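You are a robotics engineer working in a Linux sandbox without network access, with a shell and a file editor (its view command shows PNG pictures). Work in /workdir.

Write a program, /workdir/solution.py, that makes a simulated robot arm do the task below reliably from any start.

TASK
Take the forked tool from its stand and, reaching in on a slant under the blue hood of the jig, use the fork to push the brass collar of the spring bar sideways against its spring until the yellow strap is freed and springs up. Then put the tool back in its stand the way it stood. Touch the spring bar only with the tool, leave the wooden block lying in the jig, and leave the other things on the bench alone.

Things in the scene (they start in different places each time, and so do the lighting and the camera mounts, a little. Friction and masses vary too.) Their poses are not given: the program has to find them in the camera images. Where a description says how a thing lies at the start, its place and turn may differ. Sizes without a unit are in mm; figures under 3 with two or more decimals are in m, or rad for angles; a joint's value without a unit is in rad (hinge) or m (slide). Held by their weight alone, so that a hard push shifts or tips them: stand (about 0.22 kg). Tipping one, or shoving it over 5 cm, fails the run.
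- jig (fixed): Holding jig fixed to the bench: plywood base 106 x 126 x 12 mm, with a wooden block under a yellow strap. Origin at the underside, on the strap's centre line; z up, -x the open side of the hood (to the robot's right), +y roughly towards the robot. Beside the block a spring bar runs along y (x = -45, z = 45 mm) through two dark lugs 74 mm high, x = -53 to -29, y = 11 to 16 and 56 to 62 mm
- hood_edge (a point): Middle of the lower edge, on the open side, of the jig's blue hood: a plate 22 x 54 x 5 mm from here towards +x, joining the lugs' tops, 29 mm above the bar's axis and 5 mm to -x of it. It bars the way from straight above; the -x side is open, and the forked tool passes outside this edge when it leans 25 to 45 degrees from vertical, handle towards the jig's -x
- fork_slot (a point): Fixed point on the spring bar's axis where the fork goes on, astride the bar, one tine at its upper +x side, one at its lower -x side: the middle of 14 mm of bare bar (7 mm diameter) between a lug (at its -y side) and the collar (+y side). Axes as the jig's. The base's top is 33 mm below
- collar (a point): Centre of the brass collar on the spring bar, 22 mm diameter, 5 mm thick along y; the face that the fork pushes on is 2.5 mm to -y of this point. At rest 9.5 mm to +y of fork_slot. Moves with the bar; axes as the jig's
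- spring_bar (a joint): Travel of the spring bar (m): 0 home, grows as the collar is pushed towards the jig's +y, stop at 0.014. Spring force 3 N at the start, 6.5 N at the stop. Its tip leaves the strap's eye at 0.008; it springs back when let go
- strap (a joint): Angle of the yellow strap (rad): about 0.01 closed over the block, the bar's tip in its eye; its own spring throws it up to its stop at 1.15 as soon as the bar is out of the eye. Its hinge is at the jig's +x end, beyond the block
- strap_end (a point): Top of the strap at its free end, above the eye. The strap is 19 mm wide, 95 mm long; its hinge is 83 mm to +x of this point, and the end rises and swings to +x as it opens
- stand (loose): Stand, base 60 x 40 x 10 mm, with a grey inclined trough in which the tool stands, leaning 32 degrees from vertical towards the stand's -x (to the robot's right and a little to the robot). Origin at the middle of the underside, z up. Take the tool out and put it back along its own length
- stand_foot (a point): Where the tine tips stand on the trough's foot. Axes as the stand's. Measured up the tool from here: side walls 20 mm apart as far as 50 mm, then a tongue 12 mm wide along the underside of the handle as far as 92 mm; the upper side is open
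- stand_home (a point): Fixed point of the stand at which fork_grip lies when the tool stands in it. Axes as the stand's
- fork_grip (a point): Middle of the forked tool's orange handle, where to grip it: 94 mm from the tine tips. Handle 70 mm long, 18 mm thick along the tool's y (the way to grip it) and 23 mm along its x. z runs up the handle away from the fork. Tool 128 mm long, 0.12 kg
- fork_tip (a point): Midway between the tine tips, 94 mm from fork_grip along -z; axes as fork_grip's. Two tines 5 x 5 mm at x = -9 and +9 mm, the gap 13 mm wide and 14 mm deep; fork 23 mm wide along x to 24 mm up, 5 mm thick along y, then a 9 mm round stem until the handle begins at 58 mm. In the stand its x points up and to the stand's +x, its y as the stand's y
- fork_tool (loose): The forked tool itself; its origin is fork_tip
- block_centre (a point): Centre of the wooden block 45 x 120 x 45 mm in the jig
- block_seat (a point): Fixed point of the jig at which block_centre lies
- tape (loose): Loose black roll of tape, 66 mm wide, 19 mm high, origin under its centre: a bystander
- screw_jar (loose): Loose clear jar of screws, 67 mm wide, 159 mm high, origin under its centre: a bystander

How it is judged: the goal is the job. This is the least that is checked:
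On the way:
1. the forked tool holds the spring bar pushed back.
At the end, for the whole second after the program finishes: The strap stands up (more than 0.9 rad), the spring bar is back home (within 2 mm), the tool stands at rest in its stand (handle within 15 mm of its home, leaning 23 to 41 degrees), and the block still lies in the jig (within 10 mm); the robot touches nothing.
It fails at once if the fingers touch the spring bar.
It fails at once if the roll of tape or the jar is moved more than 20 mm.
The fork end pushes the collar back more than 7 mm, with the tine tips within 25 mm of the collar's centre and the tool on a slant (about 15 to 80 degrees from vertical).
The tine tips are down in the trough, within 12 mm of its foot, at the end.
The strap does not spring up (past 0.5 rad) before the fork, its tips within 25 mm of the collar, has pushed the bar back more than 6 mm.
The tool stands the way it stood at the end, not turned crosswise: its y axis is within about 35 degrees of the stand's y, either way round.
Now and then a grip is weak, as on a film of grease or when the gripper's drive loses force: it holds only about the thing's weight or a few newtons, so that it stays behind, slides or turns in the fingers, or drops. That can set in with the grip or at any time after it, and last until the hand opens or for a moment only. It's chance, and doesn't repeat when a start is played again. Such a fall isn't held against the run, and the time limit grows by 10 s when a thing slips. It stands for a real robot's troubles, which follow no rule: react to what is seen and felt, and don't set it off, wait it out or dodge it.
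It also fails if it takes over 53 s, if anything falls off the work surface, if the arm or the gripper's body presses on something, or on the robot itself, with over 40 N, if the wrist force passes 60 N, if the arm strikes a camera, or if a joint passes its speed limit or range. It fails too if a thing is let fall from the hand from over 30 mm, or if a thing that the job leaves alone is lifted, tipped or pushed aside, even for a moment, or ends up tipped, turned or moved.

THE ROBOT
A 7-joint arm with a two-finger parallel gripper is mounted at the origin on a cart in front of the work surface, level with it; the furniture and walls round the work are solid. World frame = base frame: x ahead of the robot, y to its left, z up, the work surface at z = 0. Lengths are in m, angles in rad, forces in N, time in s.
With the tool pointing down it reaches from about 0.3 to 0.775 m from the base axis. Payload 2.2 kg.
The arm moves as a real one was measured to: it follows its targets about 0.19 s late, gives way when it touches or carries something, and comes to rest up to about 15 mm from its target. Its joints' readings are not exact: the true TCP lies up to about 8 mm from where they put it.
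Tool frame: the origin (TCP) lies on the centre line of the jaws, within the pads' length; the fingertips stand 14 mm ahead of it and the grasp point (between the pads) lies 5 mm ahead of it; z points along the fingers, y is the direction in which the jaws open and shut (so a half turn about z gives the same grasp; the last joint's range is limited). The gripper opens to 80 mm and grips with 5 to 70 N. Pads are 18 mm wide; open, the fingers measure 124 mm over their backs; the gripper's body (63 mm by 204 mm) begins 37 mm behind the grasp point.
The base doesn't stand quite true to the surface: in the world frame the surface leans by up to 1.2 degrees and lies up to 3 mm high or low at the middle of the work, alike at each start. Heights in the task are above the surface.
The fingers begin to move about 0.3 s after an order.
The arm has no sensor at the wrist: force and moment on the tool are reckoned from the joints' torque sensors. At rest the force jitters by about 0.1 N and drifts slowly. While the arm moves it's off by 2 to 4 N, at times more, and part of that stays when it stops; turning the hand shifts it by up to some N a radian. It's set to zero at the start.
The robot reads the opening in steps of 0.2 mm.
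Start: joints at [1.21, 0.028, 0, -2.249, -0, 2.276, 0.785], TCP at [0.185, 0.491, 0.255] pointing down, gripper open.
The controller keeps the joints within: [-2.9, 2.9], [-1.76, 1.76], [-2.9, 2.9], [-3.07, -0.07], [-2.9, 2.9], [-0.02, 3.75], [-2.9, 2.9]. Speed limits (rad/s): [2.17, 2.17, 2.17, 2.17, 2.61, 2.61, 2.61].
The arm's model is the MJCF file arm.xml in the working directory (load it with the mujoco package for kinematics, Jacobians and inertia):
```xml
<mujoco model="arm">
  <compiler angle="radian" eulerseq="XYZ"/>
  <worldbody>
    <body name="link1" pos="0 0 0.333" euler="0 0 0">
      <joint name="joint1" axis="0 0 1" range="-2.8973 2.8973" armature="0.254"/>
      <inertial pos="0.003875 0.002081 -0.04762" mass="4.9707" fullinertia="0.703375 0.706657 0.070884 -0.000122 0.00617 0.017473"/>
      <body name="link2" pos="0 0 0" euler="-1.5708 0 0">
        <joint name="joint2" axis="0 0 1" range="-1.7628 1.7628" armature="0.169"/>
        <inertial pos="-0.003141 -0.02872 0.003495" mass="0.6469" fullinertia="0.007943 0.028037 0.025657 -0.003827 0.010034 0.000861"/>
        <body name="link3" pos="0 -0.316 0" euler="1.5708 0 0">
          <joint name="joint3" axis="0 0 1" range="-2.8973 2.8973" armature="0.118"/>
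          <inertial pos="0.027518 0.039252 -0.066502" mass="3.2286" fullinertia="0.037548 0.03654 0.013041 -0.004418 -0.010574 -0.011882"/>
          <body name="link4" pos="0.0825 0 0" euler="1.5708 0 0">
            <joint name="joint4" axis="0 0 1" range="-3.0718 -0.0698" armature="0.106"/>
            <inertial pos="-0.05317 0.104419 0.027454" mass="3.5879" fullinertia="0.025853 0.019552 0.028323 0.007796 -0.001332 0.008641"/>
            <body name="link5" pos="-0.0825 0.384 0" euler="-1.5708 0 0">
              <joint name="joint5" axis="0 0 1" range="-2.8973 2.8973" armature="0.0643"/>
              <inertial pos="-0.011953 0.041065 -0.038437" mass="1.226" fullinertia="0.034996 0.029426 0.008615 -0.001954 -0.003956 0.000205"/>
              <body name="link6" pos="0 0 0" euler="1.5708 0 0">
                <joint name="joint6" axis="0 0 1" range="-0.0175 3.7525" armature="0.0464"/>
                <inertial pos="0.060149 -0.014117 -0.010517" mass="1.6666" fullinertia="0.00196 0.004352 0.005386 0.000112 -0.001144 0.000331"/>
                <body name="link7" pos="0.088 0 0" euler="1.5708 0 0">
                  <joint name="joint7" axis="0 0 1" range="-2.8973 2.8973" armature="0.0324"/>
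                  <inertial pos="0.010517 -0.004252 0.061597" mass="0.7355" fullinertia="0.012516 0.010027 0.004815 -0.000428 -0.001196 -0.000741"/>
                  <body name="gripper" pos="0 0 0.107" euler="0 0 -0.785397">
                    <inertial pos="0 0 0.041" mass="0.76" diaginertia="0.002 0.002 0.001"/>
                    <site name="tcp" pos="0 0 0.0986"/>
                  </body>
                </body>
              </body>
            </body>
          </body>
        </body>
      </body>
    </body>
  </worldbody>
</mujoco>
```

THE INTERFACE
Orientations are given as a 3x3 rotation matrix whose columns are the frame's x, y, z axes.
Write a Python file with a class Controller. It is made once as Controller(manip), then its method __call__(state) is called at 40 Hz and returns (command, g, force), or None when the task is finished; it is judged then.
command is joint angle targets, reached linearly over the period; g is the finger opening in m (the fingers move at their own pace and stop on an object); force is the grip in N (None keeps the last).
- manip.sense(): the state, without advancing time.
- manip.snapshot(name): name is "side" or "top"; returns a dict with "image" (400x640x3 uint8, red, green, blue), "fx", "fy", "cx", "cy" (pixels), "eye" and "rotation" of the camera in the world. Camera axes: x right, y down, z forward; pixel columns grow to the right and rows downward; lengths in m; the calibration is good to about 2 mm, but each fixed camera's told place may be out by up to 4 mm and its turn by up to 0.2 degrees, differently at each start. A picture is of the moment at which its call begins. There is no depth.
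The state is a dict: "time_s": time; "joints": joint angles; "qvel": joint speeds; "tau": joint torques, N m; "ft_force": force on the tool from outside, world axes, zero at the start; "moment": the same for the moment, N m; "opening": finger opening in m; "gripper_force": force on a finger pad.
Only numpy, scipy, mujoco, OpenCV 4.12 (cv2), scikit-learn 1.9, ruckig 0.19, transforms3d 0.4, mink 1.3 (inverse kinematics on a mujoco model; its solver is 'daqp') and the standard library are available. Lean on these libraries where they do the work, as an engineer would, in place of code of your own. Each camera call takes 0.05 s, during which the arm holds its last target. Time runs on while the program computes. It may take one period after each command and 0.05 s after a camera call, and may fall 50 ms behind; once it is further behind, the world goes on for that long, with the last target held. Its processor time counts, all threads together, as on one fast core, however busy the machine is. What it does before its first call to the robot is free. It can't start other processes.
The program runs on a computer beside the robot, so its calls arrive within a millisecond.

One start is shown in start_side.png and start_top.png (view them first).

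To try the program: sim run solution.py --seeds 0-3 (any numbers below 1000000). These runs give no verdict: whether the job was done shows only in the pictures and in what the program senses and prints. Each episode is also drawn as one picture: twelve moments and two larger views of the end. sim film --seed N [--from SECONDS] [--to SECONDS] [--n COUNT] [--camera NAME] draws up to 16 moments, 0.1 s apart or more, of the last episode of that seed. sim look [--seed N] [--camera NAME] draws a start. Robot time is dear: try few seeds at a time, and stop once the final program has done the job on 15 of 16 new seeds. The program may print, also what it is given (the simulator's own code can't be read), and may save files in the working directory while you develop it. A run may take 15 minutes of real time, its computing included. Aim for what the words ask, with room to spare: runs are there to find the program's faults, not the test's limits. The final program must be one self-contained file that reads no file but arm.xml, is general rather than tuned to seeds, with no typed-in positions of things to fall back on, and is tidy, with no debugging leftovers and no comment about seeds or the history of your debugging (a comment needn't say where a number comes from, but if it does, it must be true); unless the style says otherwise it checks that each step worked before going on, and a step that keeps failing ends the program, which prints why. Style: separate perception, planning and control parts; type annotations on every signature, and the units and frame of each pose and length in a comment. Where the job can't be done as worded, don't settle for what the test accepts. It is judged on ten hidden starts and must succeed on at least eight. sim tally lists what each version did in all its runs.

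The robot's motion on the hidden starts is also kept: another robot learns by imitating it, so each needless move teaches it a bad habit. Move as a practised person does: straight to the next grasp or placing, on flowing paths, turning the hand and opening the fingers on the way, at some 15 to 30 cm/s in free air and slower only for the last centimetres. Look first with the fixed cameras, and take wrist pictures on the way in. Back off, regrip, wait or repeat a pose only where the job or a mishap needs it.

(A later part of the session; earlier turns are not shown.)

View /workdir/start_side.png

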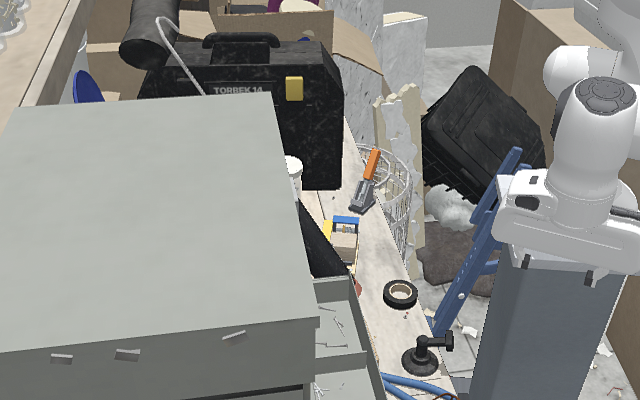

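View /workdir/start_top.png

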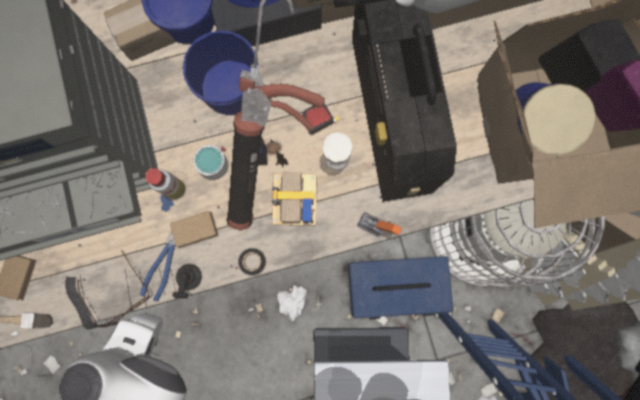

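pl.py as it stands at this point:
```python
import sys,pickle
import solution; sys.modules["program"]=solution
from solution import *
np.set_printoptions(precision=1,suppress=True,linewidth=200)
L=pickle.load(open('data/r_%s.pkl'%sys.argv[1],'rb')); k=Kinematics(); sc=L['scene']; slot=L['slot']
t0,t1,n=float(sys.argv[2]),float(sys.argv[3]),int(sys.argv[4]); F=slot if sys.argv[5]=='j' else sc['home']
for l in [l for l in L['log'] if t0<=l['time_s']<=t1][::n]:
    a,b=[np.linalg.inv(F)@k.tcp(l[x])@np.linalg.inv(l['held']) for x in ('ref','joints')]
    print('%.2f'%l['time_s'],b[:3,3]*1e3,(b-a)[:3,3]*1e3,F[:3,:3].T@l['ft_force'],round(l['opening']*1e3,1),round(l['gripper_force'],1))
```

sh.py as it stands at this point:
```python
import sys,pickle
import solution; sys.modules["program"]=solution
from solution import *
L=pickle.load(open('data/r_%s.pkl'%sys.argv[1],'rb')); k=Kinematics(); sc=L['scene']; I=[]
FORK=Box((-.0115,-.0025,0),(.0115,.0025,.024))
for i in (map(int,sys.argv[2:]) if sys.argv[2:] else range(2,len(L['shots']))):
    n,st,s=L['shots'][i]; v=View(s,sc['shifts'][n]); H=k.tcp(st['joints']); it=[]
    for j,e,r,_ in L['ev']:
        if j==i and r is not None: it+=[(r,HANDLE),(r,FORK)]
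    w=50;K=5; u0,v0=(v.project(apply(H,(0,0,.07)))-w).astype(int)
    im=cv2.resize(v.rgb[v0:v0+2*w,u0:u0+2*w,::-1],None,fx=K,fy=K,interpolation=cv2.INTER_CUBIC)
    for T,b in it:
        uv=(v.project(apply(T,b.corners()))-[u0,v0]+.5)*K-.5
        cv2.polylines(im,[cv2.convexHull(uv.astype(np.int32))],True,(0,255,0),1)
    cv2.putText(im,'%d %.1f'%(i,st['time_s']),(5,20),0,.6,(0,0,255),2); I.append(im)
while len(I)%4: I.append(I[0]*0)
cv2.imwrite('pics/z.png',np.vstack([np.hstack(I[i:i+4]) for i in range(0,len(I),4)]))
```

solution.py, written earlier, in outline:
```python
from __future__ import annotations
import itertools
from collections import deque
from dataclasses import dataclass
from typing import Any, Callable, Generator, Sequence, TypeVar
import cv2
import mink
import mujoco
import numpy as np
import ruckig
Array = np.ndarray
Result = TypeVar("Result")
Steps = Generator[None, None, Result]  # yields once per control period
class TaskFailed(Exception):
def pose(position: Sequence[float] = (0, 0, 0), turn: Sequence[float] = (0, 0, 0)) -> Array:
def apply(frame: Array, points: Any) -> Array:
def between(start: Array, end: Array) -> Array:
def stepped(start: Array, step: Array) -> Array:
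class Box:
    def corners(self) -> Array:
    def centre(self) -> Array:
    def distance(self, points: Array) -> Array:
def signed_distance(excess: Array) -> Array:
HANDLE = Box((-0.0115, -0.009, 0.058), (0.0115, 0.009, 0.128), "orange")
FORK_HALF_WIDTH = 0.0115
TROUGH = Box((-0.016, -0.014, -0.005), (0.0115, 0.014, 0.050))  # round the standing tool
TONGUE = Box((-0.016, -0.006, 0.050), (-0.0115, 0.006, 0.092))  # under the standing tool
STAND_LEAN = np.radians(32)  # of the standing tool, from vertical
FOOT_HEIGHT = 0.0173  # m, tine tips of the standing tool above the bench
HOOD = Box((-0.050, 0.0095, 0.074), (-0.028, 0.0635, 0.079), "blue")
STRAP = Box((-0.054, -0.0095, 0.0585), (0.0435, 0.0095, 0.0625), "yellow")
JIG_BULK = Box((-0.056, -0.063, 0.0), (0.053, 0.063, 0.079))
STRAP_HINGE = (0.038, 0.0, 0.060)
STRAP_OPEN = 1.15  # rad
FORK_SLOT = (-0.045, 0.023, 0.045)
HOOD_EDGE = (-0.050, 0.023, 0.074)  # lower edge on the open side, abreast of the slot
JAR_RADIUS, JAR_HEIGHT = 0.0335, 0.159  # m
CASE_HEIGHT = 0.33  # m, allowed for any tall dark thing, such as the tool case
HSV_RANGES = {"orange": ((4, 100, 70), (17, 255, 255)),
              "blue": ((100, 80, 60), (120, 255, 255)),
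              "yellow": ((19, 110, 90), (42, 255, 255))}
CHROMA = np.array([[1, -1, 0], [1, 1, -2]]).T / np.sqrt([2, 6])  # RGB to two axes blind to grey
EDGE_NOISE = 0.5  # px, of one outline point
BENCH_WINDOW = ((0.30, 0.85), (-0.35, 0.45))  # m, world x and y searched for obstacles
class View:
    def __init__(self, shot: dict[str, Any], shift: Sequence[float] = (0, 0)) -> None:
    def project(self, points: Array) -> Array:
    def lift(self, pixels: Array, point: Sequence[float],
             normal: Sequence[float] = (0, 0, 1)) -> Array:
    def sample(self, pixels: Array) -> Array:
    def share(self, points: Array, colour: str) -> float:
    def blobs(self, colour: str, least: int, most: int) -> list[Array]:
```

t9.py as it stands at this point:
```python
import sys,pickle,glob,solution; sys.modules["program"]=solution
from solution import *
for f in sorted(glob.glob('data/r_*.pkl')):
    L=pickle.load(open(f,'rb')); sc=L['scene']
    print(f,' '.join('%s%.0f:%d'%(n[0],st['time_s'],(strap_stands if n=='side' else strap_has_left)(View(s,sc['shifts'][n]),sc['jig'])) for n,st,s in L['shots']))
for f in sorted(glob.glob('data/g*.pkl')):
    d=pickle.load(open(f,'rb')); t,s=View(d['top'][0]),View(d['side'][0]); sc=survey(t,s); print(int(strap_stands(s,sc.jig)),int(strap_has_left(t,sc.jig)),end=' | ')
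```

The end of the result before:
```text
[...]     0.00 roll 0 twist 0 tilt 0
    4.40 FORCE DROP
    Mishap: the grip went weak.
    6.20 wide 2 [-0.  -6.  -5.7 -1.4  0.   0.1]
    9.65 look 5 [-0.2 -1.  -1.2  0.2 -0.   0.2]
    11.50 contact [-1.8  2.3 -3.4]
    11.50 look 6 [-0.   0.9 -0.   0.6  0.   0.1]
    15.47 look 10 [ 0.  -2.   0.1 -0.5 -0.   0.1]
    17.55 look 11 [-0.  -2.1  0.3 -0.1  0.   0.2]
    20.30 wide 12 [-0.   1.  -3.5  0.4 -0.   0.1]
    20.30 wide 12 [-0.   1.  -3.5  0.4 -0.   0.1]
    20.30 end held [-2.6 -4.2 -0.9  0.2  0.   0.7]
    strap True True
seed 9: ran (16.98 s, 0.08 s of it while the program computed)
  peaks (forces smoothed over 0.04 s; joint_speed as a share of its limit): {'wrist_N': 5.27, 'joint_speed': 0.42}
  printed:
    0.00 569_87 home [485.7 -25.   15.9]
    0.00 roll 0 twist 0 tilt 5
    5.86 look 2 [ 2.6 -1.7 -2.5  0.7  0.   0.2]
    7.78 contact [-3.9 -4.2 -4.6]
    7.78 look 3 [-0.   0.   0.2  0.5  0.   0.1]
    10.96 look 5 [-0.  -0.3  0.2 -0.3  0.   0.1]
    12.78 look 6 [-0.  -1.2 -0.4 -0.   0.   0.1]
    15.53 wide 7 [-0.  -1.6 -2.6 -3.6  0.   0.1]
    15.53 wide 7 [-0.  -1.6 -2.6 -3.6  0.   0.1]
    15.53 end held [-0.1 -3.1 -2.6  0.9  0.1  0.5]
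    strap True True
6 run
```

```bash
cd /workdir; python pl.py 480_221 8.2 11.6 4 j; python pl.py 480_207 3.9 8.5 6 h; python sh.py 480_221 3 4 5 6; python - <<'E'
import sys,pickle,solution; sys.modules["program"]=solution
from solution import *
np.set_printoptions(precision=2,suppress=True,linewidth=200)
L=pickle.load(open('data/r_597_188.pkl','rb'))
for l in [l for l in L['log'] if l['time_s']<7][::8]: print('%.2f'%l['time_s'],l['joints'],l['qvel'],abs(l['joints']-l['ref']).max().round(3))
E
```

View /workdir/pics/z.png

```text
8.22 [-0.4  0.2  9.5] [1.  0.2 0. ] [ 3.2 -0.  -2.3] 23.0 67.0
8.32 [-0.6 -0.3  6.3] [ 0.7 -0.3  0.2] [ 2.6  0.2 -1.1] 23.0 67.1
8.42 [-0.8 -0.2  2.4] [ 0.4 -0.2  0.4] [ 1.8 -0.8 -1.2] 23.0 67.1
8.52 [-0.5  0.2 -1.6] [0.6 0.2 0.3] [ 2.  -1.2 -1.4] 23.0 67.0
8.62 [ 0.1  0.3 -4.7] [1.1 0.3 0.3] [ 1.5 -1.3 -0.8] 23.0 67.0
8.72 [-0.1  0.1 -5.7] [0.9 0.1 0.2] [ 1.4 -0.9 -0.8] 23.0 67.0
8.82 [-0.2  0.2 -5.9] [0.8 0.2 0.1] [ 0.8 -1.1 -0.3] 23.0 67.0
8.92 [-0.3  0.1 -5.9] [ 0.7 -0.5  0.1] [ 1.2 -1.2 -0. ] 23.0 67.0
9.02 [-1.   1.2 -6.2] [-0.  -1.6 -0.2] [ 2.  -1.7 -1.2] 23.0 67.0
9.12 [-1.7  6.  -7.4] [-0.7  0.2 -1.4] [ 3.4 -3.6 -1.3] 23.0 67.0
9.22 [-2.   9.4 -7.6] [-1.   0.6 -1.6] [ 3.3 -4.9 -2.1] 22.8 67.0
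9.32 [-1.4 10.7 -6.6] [-0.4 -1.1 -0.6] [ 1.2 -5.1 -2.5] 22.8 67.0
9.42 [-1.  13.7 -6. ] [-0. -1. -0.] [ 2.2 -5.2 -2.2] 22.8 67.0
9.52 [-1.2 17.2 -6.1] [-0.2 -0.3 -0.1] [ 2.4 -6.6 -1.4] 22.8 67.0
9.62 [-1.6 18.8 -6.2] [-0.6 -0.1 -0.2] [ 1.4 -6.7 -1. ] 22.8 67.5
9.72 [-1.6 18.8 -6.1] [-0.6 -0.2 -0.1] [ 1.5 -7.6 -1.8] 22.8 67.5
9.82 [-1.6 18.9 -6.1] [-0.6 -0.1 -0.1] [ 1.4 -7.8 -1.6] 22.8 67.5
10.02 [-1.6 18.8 -6.1] [-0.6 -0.2 -0.1] [ 1.3 -7.8 -1.8] 22.8 67.5
10.12 [-1.6 18.9 -6.1] [-0.6 -0.7 -0.1] [ 1.2 -8.2 -1.7] 22.8 67.5
10.22 [-1.5 20.3 -6.2] [-0.5 -0.9 -0.2] [ 2.2 -7.5 -1.8] 22.8 67.6
10.32 [-1.5 22.1 -6.2] [-0.5 -0.3 -0.2] [ 1.7 -6.6 -1.2] 22.6 67.9
10.42 [-1.  22.2 -5.8] [-0.  -0.3  0.2] [ 1.6 -5.7 -1.1] 22.6 67.9
10.52 [-1.  22.1 -5.8] [ 0.  -0.4  0.2] [ 1.5 -5.8 -0.6] 22.6 68.0
10.62 [-1.  22.1 -5.7] [-0.  -0.4  0.3] [ 1.7 -5.6 -1.1] 22.6 68.0
10.77 [-1.  22.1 -5.8] [ 0.  -0.4  0.2] [ 1.6 -5.6 -1.1] 22.6 68.0
10.87 [-0.6 21.3 -5.6] [ 0.4 -0.1  0.4] [ 2.  -4.4 -1.4] 22.6 67.9
10.97 [-0.  18.7 -5.3] [1.  0.2 0.7] [ 2.5 -4.  -2.2] 22.6 67.9
11.07 [ 0.1 14.6 -5. ] [1.1 0.1 1. ] [ 1.7 -3.  -2. ] 22.6 67.9
11.17 [-0.  10.6 -5.2] [1.  0.1 0.8] [ 3.  -1.2 -1.8] 22.6 68.0
11.27 [-0.3  8.4 -6.2] [ 0.7  1.9 -0.2] [ 2.7  0.8 -2.1] 22.6 68.0
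11.37 [-0.7  4.2 -6.4] [ 0.3  1.5 -0.4] [ 3.2  1.7 -1.8] 22.6 68.0
11.47 [-0.2 -0.6 -5.5] [ 0.8 -1.   0.5] [ 2.2  0.3 -1.5] 22.6 68.0
3.90 [-3.2 -0.9  4.9] [-0.4  0.2 -0. ] [ 4.1  4.1 -1.9] 52.2 0.0
4.05 [-3.2 -1.   4.9] [-0.4  0.1  0. ] [ 3.5  4.1 -1.5] 37.3 0.1
4.20 [-3.2 -0.9  4.9] [-0.3  0.2 -0. ] [ 3.8  4.2 -2.5] 23.0 67.7
4.35 [-3.2 -0.9  4.9] [-0.4  0.2 -0. ] [ 3.8  4.3 -2.7] 22.8 68.0
4.50 [-3.3 -1.7  5.6] [-0.4 -0.6 -0.2] [ 3.7  3.9 -3.7] 23.0 15.7
4.65 [-3.9 -1.3  5.1] [-0.7 -0.2 -0.9] [ 4.2  4.3 -2. ] 23.0 15.5
4.80 [-4.1 -1.1  5. ] [-0.3 -0.  -0.5] [ 4.6  4.6 -2.5] 23.0 15.5
4.95 [-4.1 -1.2  5. ] [-0.3 -0.1 -0.5] [ 4.7  4.5 -2.4] 23.0 15.5
5.10 [-4.1 -1.2  5. ] [-0.3 -0.1 -0.5] [ 4.7  4.5 -1.4] 33.7 0.0
5.25 [-4.1 -1.2  5. ] [-0.3 -0.1 -0.5] [ 4.8  4.5 -1.4] 48.6 0.0
5.40 [-4.  -2.   5.8] [-0.2 -0.9 -0.1] [ 4.1  5.  -2.1] 63.6 0.0
5.55 [-4.3 -3.8 12.7] [ 0.  -2.7  0.5] [ 4.8  4.6 -5.2] 67.8 0.0
5.70 [-6.  -3.  27.5] [-0.6 -1.9 -0.1] [ 3.2  4.1 -5. ] 68.0 0.0
5.85 [-6.3 -2.5 45.1] [ 0.4 -1.4 -0.4] [ 3.5  3.5 -3.2] 68.0 0.0
6.00 [-6.8 -2.1 57.2] [ 0.8 -1.   0. ] [ 2.9  3.9 -2.2] 68.0 0.0
6.15 [-7.6 -1.5 60.3] [ 0.3 -0.3  0.4] [ 3.1  2.5 -3.2] 68.0 0.0
6.45 [-7.6 -1.3 60.3] [ 0.  -0.2  1.2] [ 3.8  3.  -3.7] 68.0 0.0
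6.60 [-5.2  0.5 52.9] [0.8 1.7 1.5] [ 2.1  3.5 -0.7] 68.0 0.0
6.75 [-1.5  0.9 34.5] [ 0.9  2.4 -0.2] [ 3.7  3.9 -1.1] 68.0 0.0
6.90 [ 1.9 -0.8 16. ] [0.3 1.1 0. ] [ 4.6  3.8 -2.1] 68.0 0.0
7.05 [ 3.7 -1.5  4.2] [-0.6  0.7  0.6] [ 3.8  5.  -2.5] 68.0 0.0
7.20 [ 4.9 -1.1  0.2] [-0.   1.1 -0. ] [ 2.8  3.9 -1. ] 68.0 0.0
7.35 [ 5.5 -1.4  0. ] [ 0.5  0.8 -0.1] [ 2.6  3.9 -1.2] 59.5 0.0
7.50 [ 5.4 -1.4  0.1] [ 0.5  0.7 -0.1] [ 2.8  4.  -1.1] 44.8 0.0
7.65 [ 5.2 -1.7  0.2] [0.2 0.5 0. ] [ 3.3  4.3 -0.8] 29.9 0.2
7.80 [ 4.9 -1.9  0.4] [-0.1  0.3  0.2] [ 3.3  4.6 -1.7] 22.8 67.6
7.95 [ 4.9 -1.9  0.4] [-0.1  0.2  0.2] [ 3.6  4.6 -2. ] 22.8 67.6
8.10 [ 3.2 -3.5  3. ] [-1.7 -1.4 -0.8] [ 3.   5.1 -3.1] 22.8 67.6
8.25 [ 2.8 -3.9 14.9] [-2.  -2.1 -1.8] [ 3.   4.9 -6.8] 22.8 67.6
8.40 [ 3.6 -3.5 36.6] [-0.9 -2.3 -1.1] [ 3.7  3.8 -4.9] 22.8 67.6
0.00 [ 1.21  0.03  0.   -2.25  0.    2.28  0.79] [ 0.  0.  0. -0.  0.  0. -0.] 0.0
0.42 [ 1.21  0.03  0.   -2.25  0.    2.28  0.79] [-0.02 -0.02  0.   -0.07 -0.    0.04  0.03] 0.001
0.62 [ 1.19 -0.    0.   -2.3   0.    2.31  0.8 ] [-0.21 -0.31  0.   -0.45  0.03  0.34  0.16] 0.003
0.82 [ 1.12 -0.09  0.   -2.44  0.01  2.42  0.85] [-0.44 -0.58 -0.   -0.86  0.06  0.66  0.29] 0.003
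1.02 [ 1.02 -0.21  0.   -2.61  0.03  2.56  0.9 ] [-0.55 -0.53 -0.   -0.83  0.15  0.7   0.18] 0.003
1.23 [ 0.91 -0.3   0.   -2.76  0.08  2.69  0.92] [-0.6  -0.43  0.   -0.68  0.31  0.64 -0.01] 0.001
1.43 [ 0.79 -0.37 -0.   -2.88  0.17  2.81  0.88] [-0.6  -0.27 -0.01 -0.52  0.69  0.6  -0.4 ] 0.002
1.62 [ 0.67 -0.41 -0.   -2.96  0.37  2.93  0.75] [-0.49 -0.06 -0.01 -0.27  1.39  0.52 -0.99] 0.002
1.82 [ 0.59 -0.39 -0.   -2.98  0.75  3.01  0.46] [-0.39  0.19  0.    0.13  2.24  0.29 -1.97] 0.005
2.02 [ 0.48 -0.34 -0.   -2.92  1.2   3.03  0.04] [-0.73  0.34 -0.    0.44  2.23 -0.08 -2.09] 0.077
2.23 [ 0.31 -0.27 -0.   -2.83  1.64  2.98 -0.3 ] [-0.96  0.38  0.    0.37  1.84 -0.37 -1.13] 0.018
2.42 [ 0.13 -0.19 -0.   -2.76  1.79  2.91 -0.43] [-0.74  0.34  0.01  0.38  0.46 -0.28 -0.29] 0.004
2.62 [ 0.03 -0.13 -0.   -2.7   1.89  2.86 -0.5 ] [-0.26  0.34  0.    0.21  0.46 -0.15 -0.4 ] 0.012
2.83 [ 0.02 -0.05 -0.   -2.66  2.02  2.85 -0.61] [ 0.1   0.44  0.    0.27  0.82 -0.04 -0.74] 0.006
3.02 [ 0.05  0.04 -0.   -2.6   2.18  2.84 -0.75] [ 0.15  0.46  0.    0.25  0.75 -0.05 -0.67] 0.006
3.23 [ 0.07  0.12 -0.   -2.56  2.3   2.83 -0.86] [ 0.06  0.26  0.    0.15  0.37 -0.05 -0.34] 0.005
3.42 [ 0.07  0.14 -0.   -2.55  2.33  2.82 -0.89] [-0.    0.03 -0.    0.02  0.02 -0.   -0.02] 0.003
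3.62 [ 0.07  0.14 -0.   -2.55  2.33  2.82 -0.89] [-0. -0.  0. -0.  0. -0. -0.] 0.002
3.83 [ 0.07  0.14 -0.   -2.55  2.33  2.82 -0.89] [ 0.    0.    0.   -0.    0.   -0.01  0.  ] 0.002
4.03 [ 0.07  0.14 -0.   -2.55  2.33  2.82 -0.89] [-0.   -0.    0.    0.   -0.01  0.   -0.  ] 0.002
4.22 [ 0.07  0.14 -0.   -2.55  2.33  2.82 -0.89] [ 0.   -0.   -0.    0.   -0.02  0.   -0.  ] 0.002
4.42 [ 0.07  0.13 -0.   -2.55  2.3   2.83 -0.87] [-0.02 -0.21  0.   -0.11 -0.33  0.07  0.33] 0.006
4.62 [ 0.06  0.06 -0.   -2.59  2.19  2.85 -0.76] [-0.13 -0.48  0.   -0.25 -0.75  0.07  0.68] 0.006
4.83 [ 0.03 -0.04 -0.   -2.64  2.03  2.86 -0.62] [-0.1  -0.44 -0.   -0.24 -0.77  0.03  0.72] 0.003
5.03 [ 0.02 -0.1  -0.   -2.68  1.92  2.86 -0.51] [-0.02 -0.14 -0.   -0.08 -0.26  0.    0.25] 0.003
5.22 [ 0.04 -0.09  0.   -2.66  1.93  2.87 -0.51] [ 0.24  0.19  0.    0.23  0.38  0.12 -0.09] 0.004
5.42 [ 0.11 -0.03  0.   -2.58  2.06  2.91 -0.55] [ 0.44  0.43  0.    0.54  0.75  0.26 -0.26] 0.005
5.62 [ 0.19  0.06  0.   -2.47  2.2   2.96 -0.6 ] [ 0.29  0.37  0.    0.46  0.55  0.2  -0.2 ] 0.003
5.88 [ 0.22  0.11  0.   -2.41  2.26  2.99 -0.62] [ 0.02  0.03  0.    0.05  0.05  0.03 -0.02] 0.002
6.08 [ 0.22  0.12  0.   -2.4   2.29  2.99 -0.64] [ 0.01  0.13  0.    0.1   0.35 -0.   -0.34] 0.002
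6.28 [ 0.22  0.16  0.   -2.37  2.41  2.98 -0.76] [ 0.03  0.26  0.    0.2   0.7  -0.02 -0.68] 0.003
6.47 [ 0.23  0.2   0.   -2.34  2.52  2.98 -0.87] [ 0.02  0.14  0.    0.11  0.36 -0.02 -0.35] 0.002
6.67 [ 0.23  0.21  0.   -2.33  2.55  2.97 -0.9 ] [ 0.  0.  0.  0.  0. -0.  0.] 0.001
6.88 [ 0.23  0.21  0.   -2.33  2.55  2.97 -0.9 ] [ 0.   -0.   -0.    0.02  0.    0.    0.  ] 0.0
```

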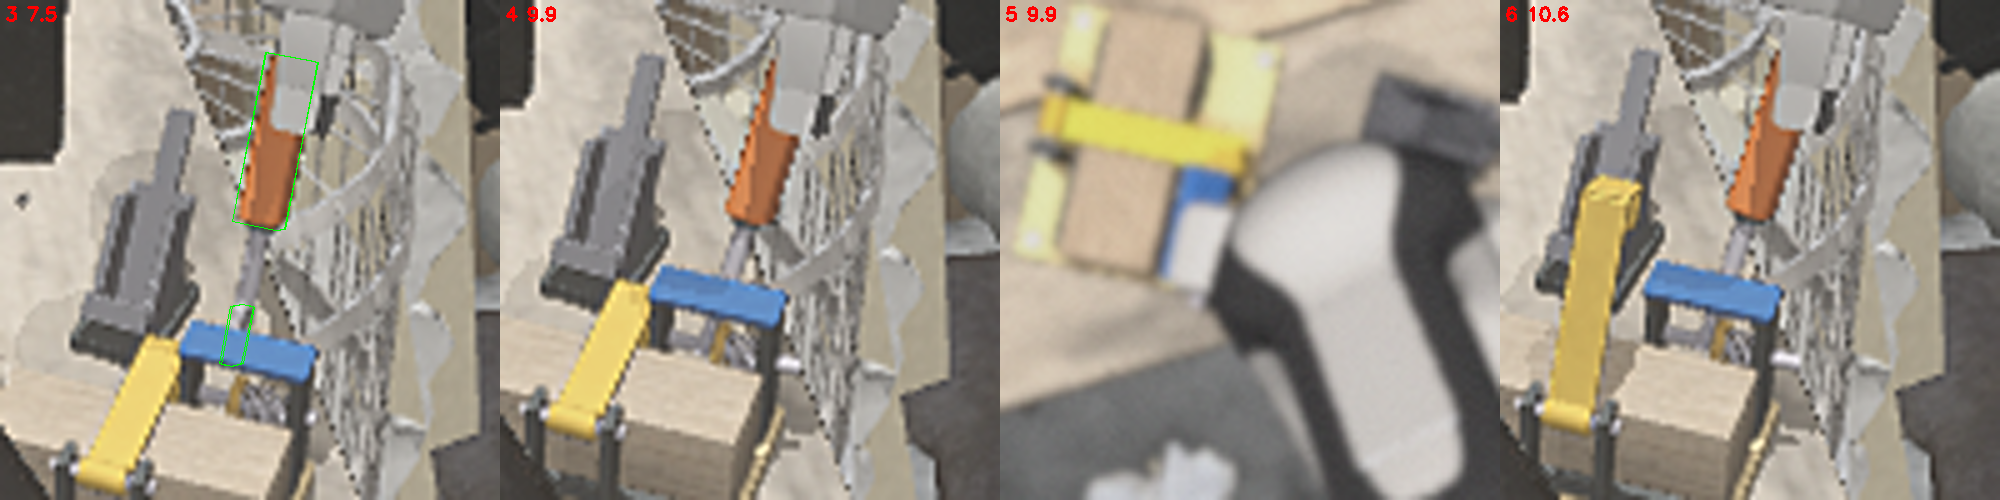

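```bash
cd /workdir; cat > fing.py <<'E'
import sys,pickle,glob,solution; sys.modules["program"]=solution
from solution import *
k=Kinematics(); I=[]
for f in sorted(glob.glob('data/r_*.pkl')):
    L=pickle.load(open(f,'rb')); sc=L['scene']
    S=[s for s in L['shots'] if s[0]=='side']
    for n,st,s in ([x for x in S if x[1]['opening']<.03][0],S[-1]):
        v=View(s,sc['shifts'][n]); H=k.tcp(st['joints']); o=st['opening']/2
        w=24;K=8; u0,v0=(v.project(apply(H,(0,0,.01)))-w).astype(int)
        im=cv2.resize(v.rgb[v0:v0+2*w,u0:u0+2*w,::-1],None,fx=K,fy=K,interpolation=cv2.INTER_CUBIC)
        for b in (Box((-.009,-o-.007,-.004),(.009,-o,.014)),Box((-.009,o,-.004),(.009,o+.007,.014))):
            uv=(v.project(apply(H,b.corners()))-[u0,v0]+.5)*K-.5
            cv2.polylines(im,[cv2.convexHull(uv.astype(np.int32))],True,(0,255,0),1)
        cv2.putText(im,f[7:-4],(5,20),0,.6,(0,0,255),2); I.append(im)
while len(I)%4: I.append(I[0]*0)
cv2.imwrite('pics/z.png',np.vstack([np.hstack(I[i:i+4]) for i in range(0,len(I),4)]))
E
python fing.py
```

View /workdir/pics/z.png

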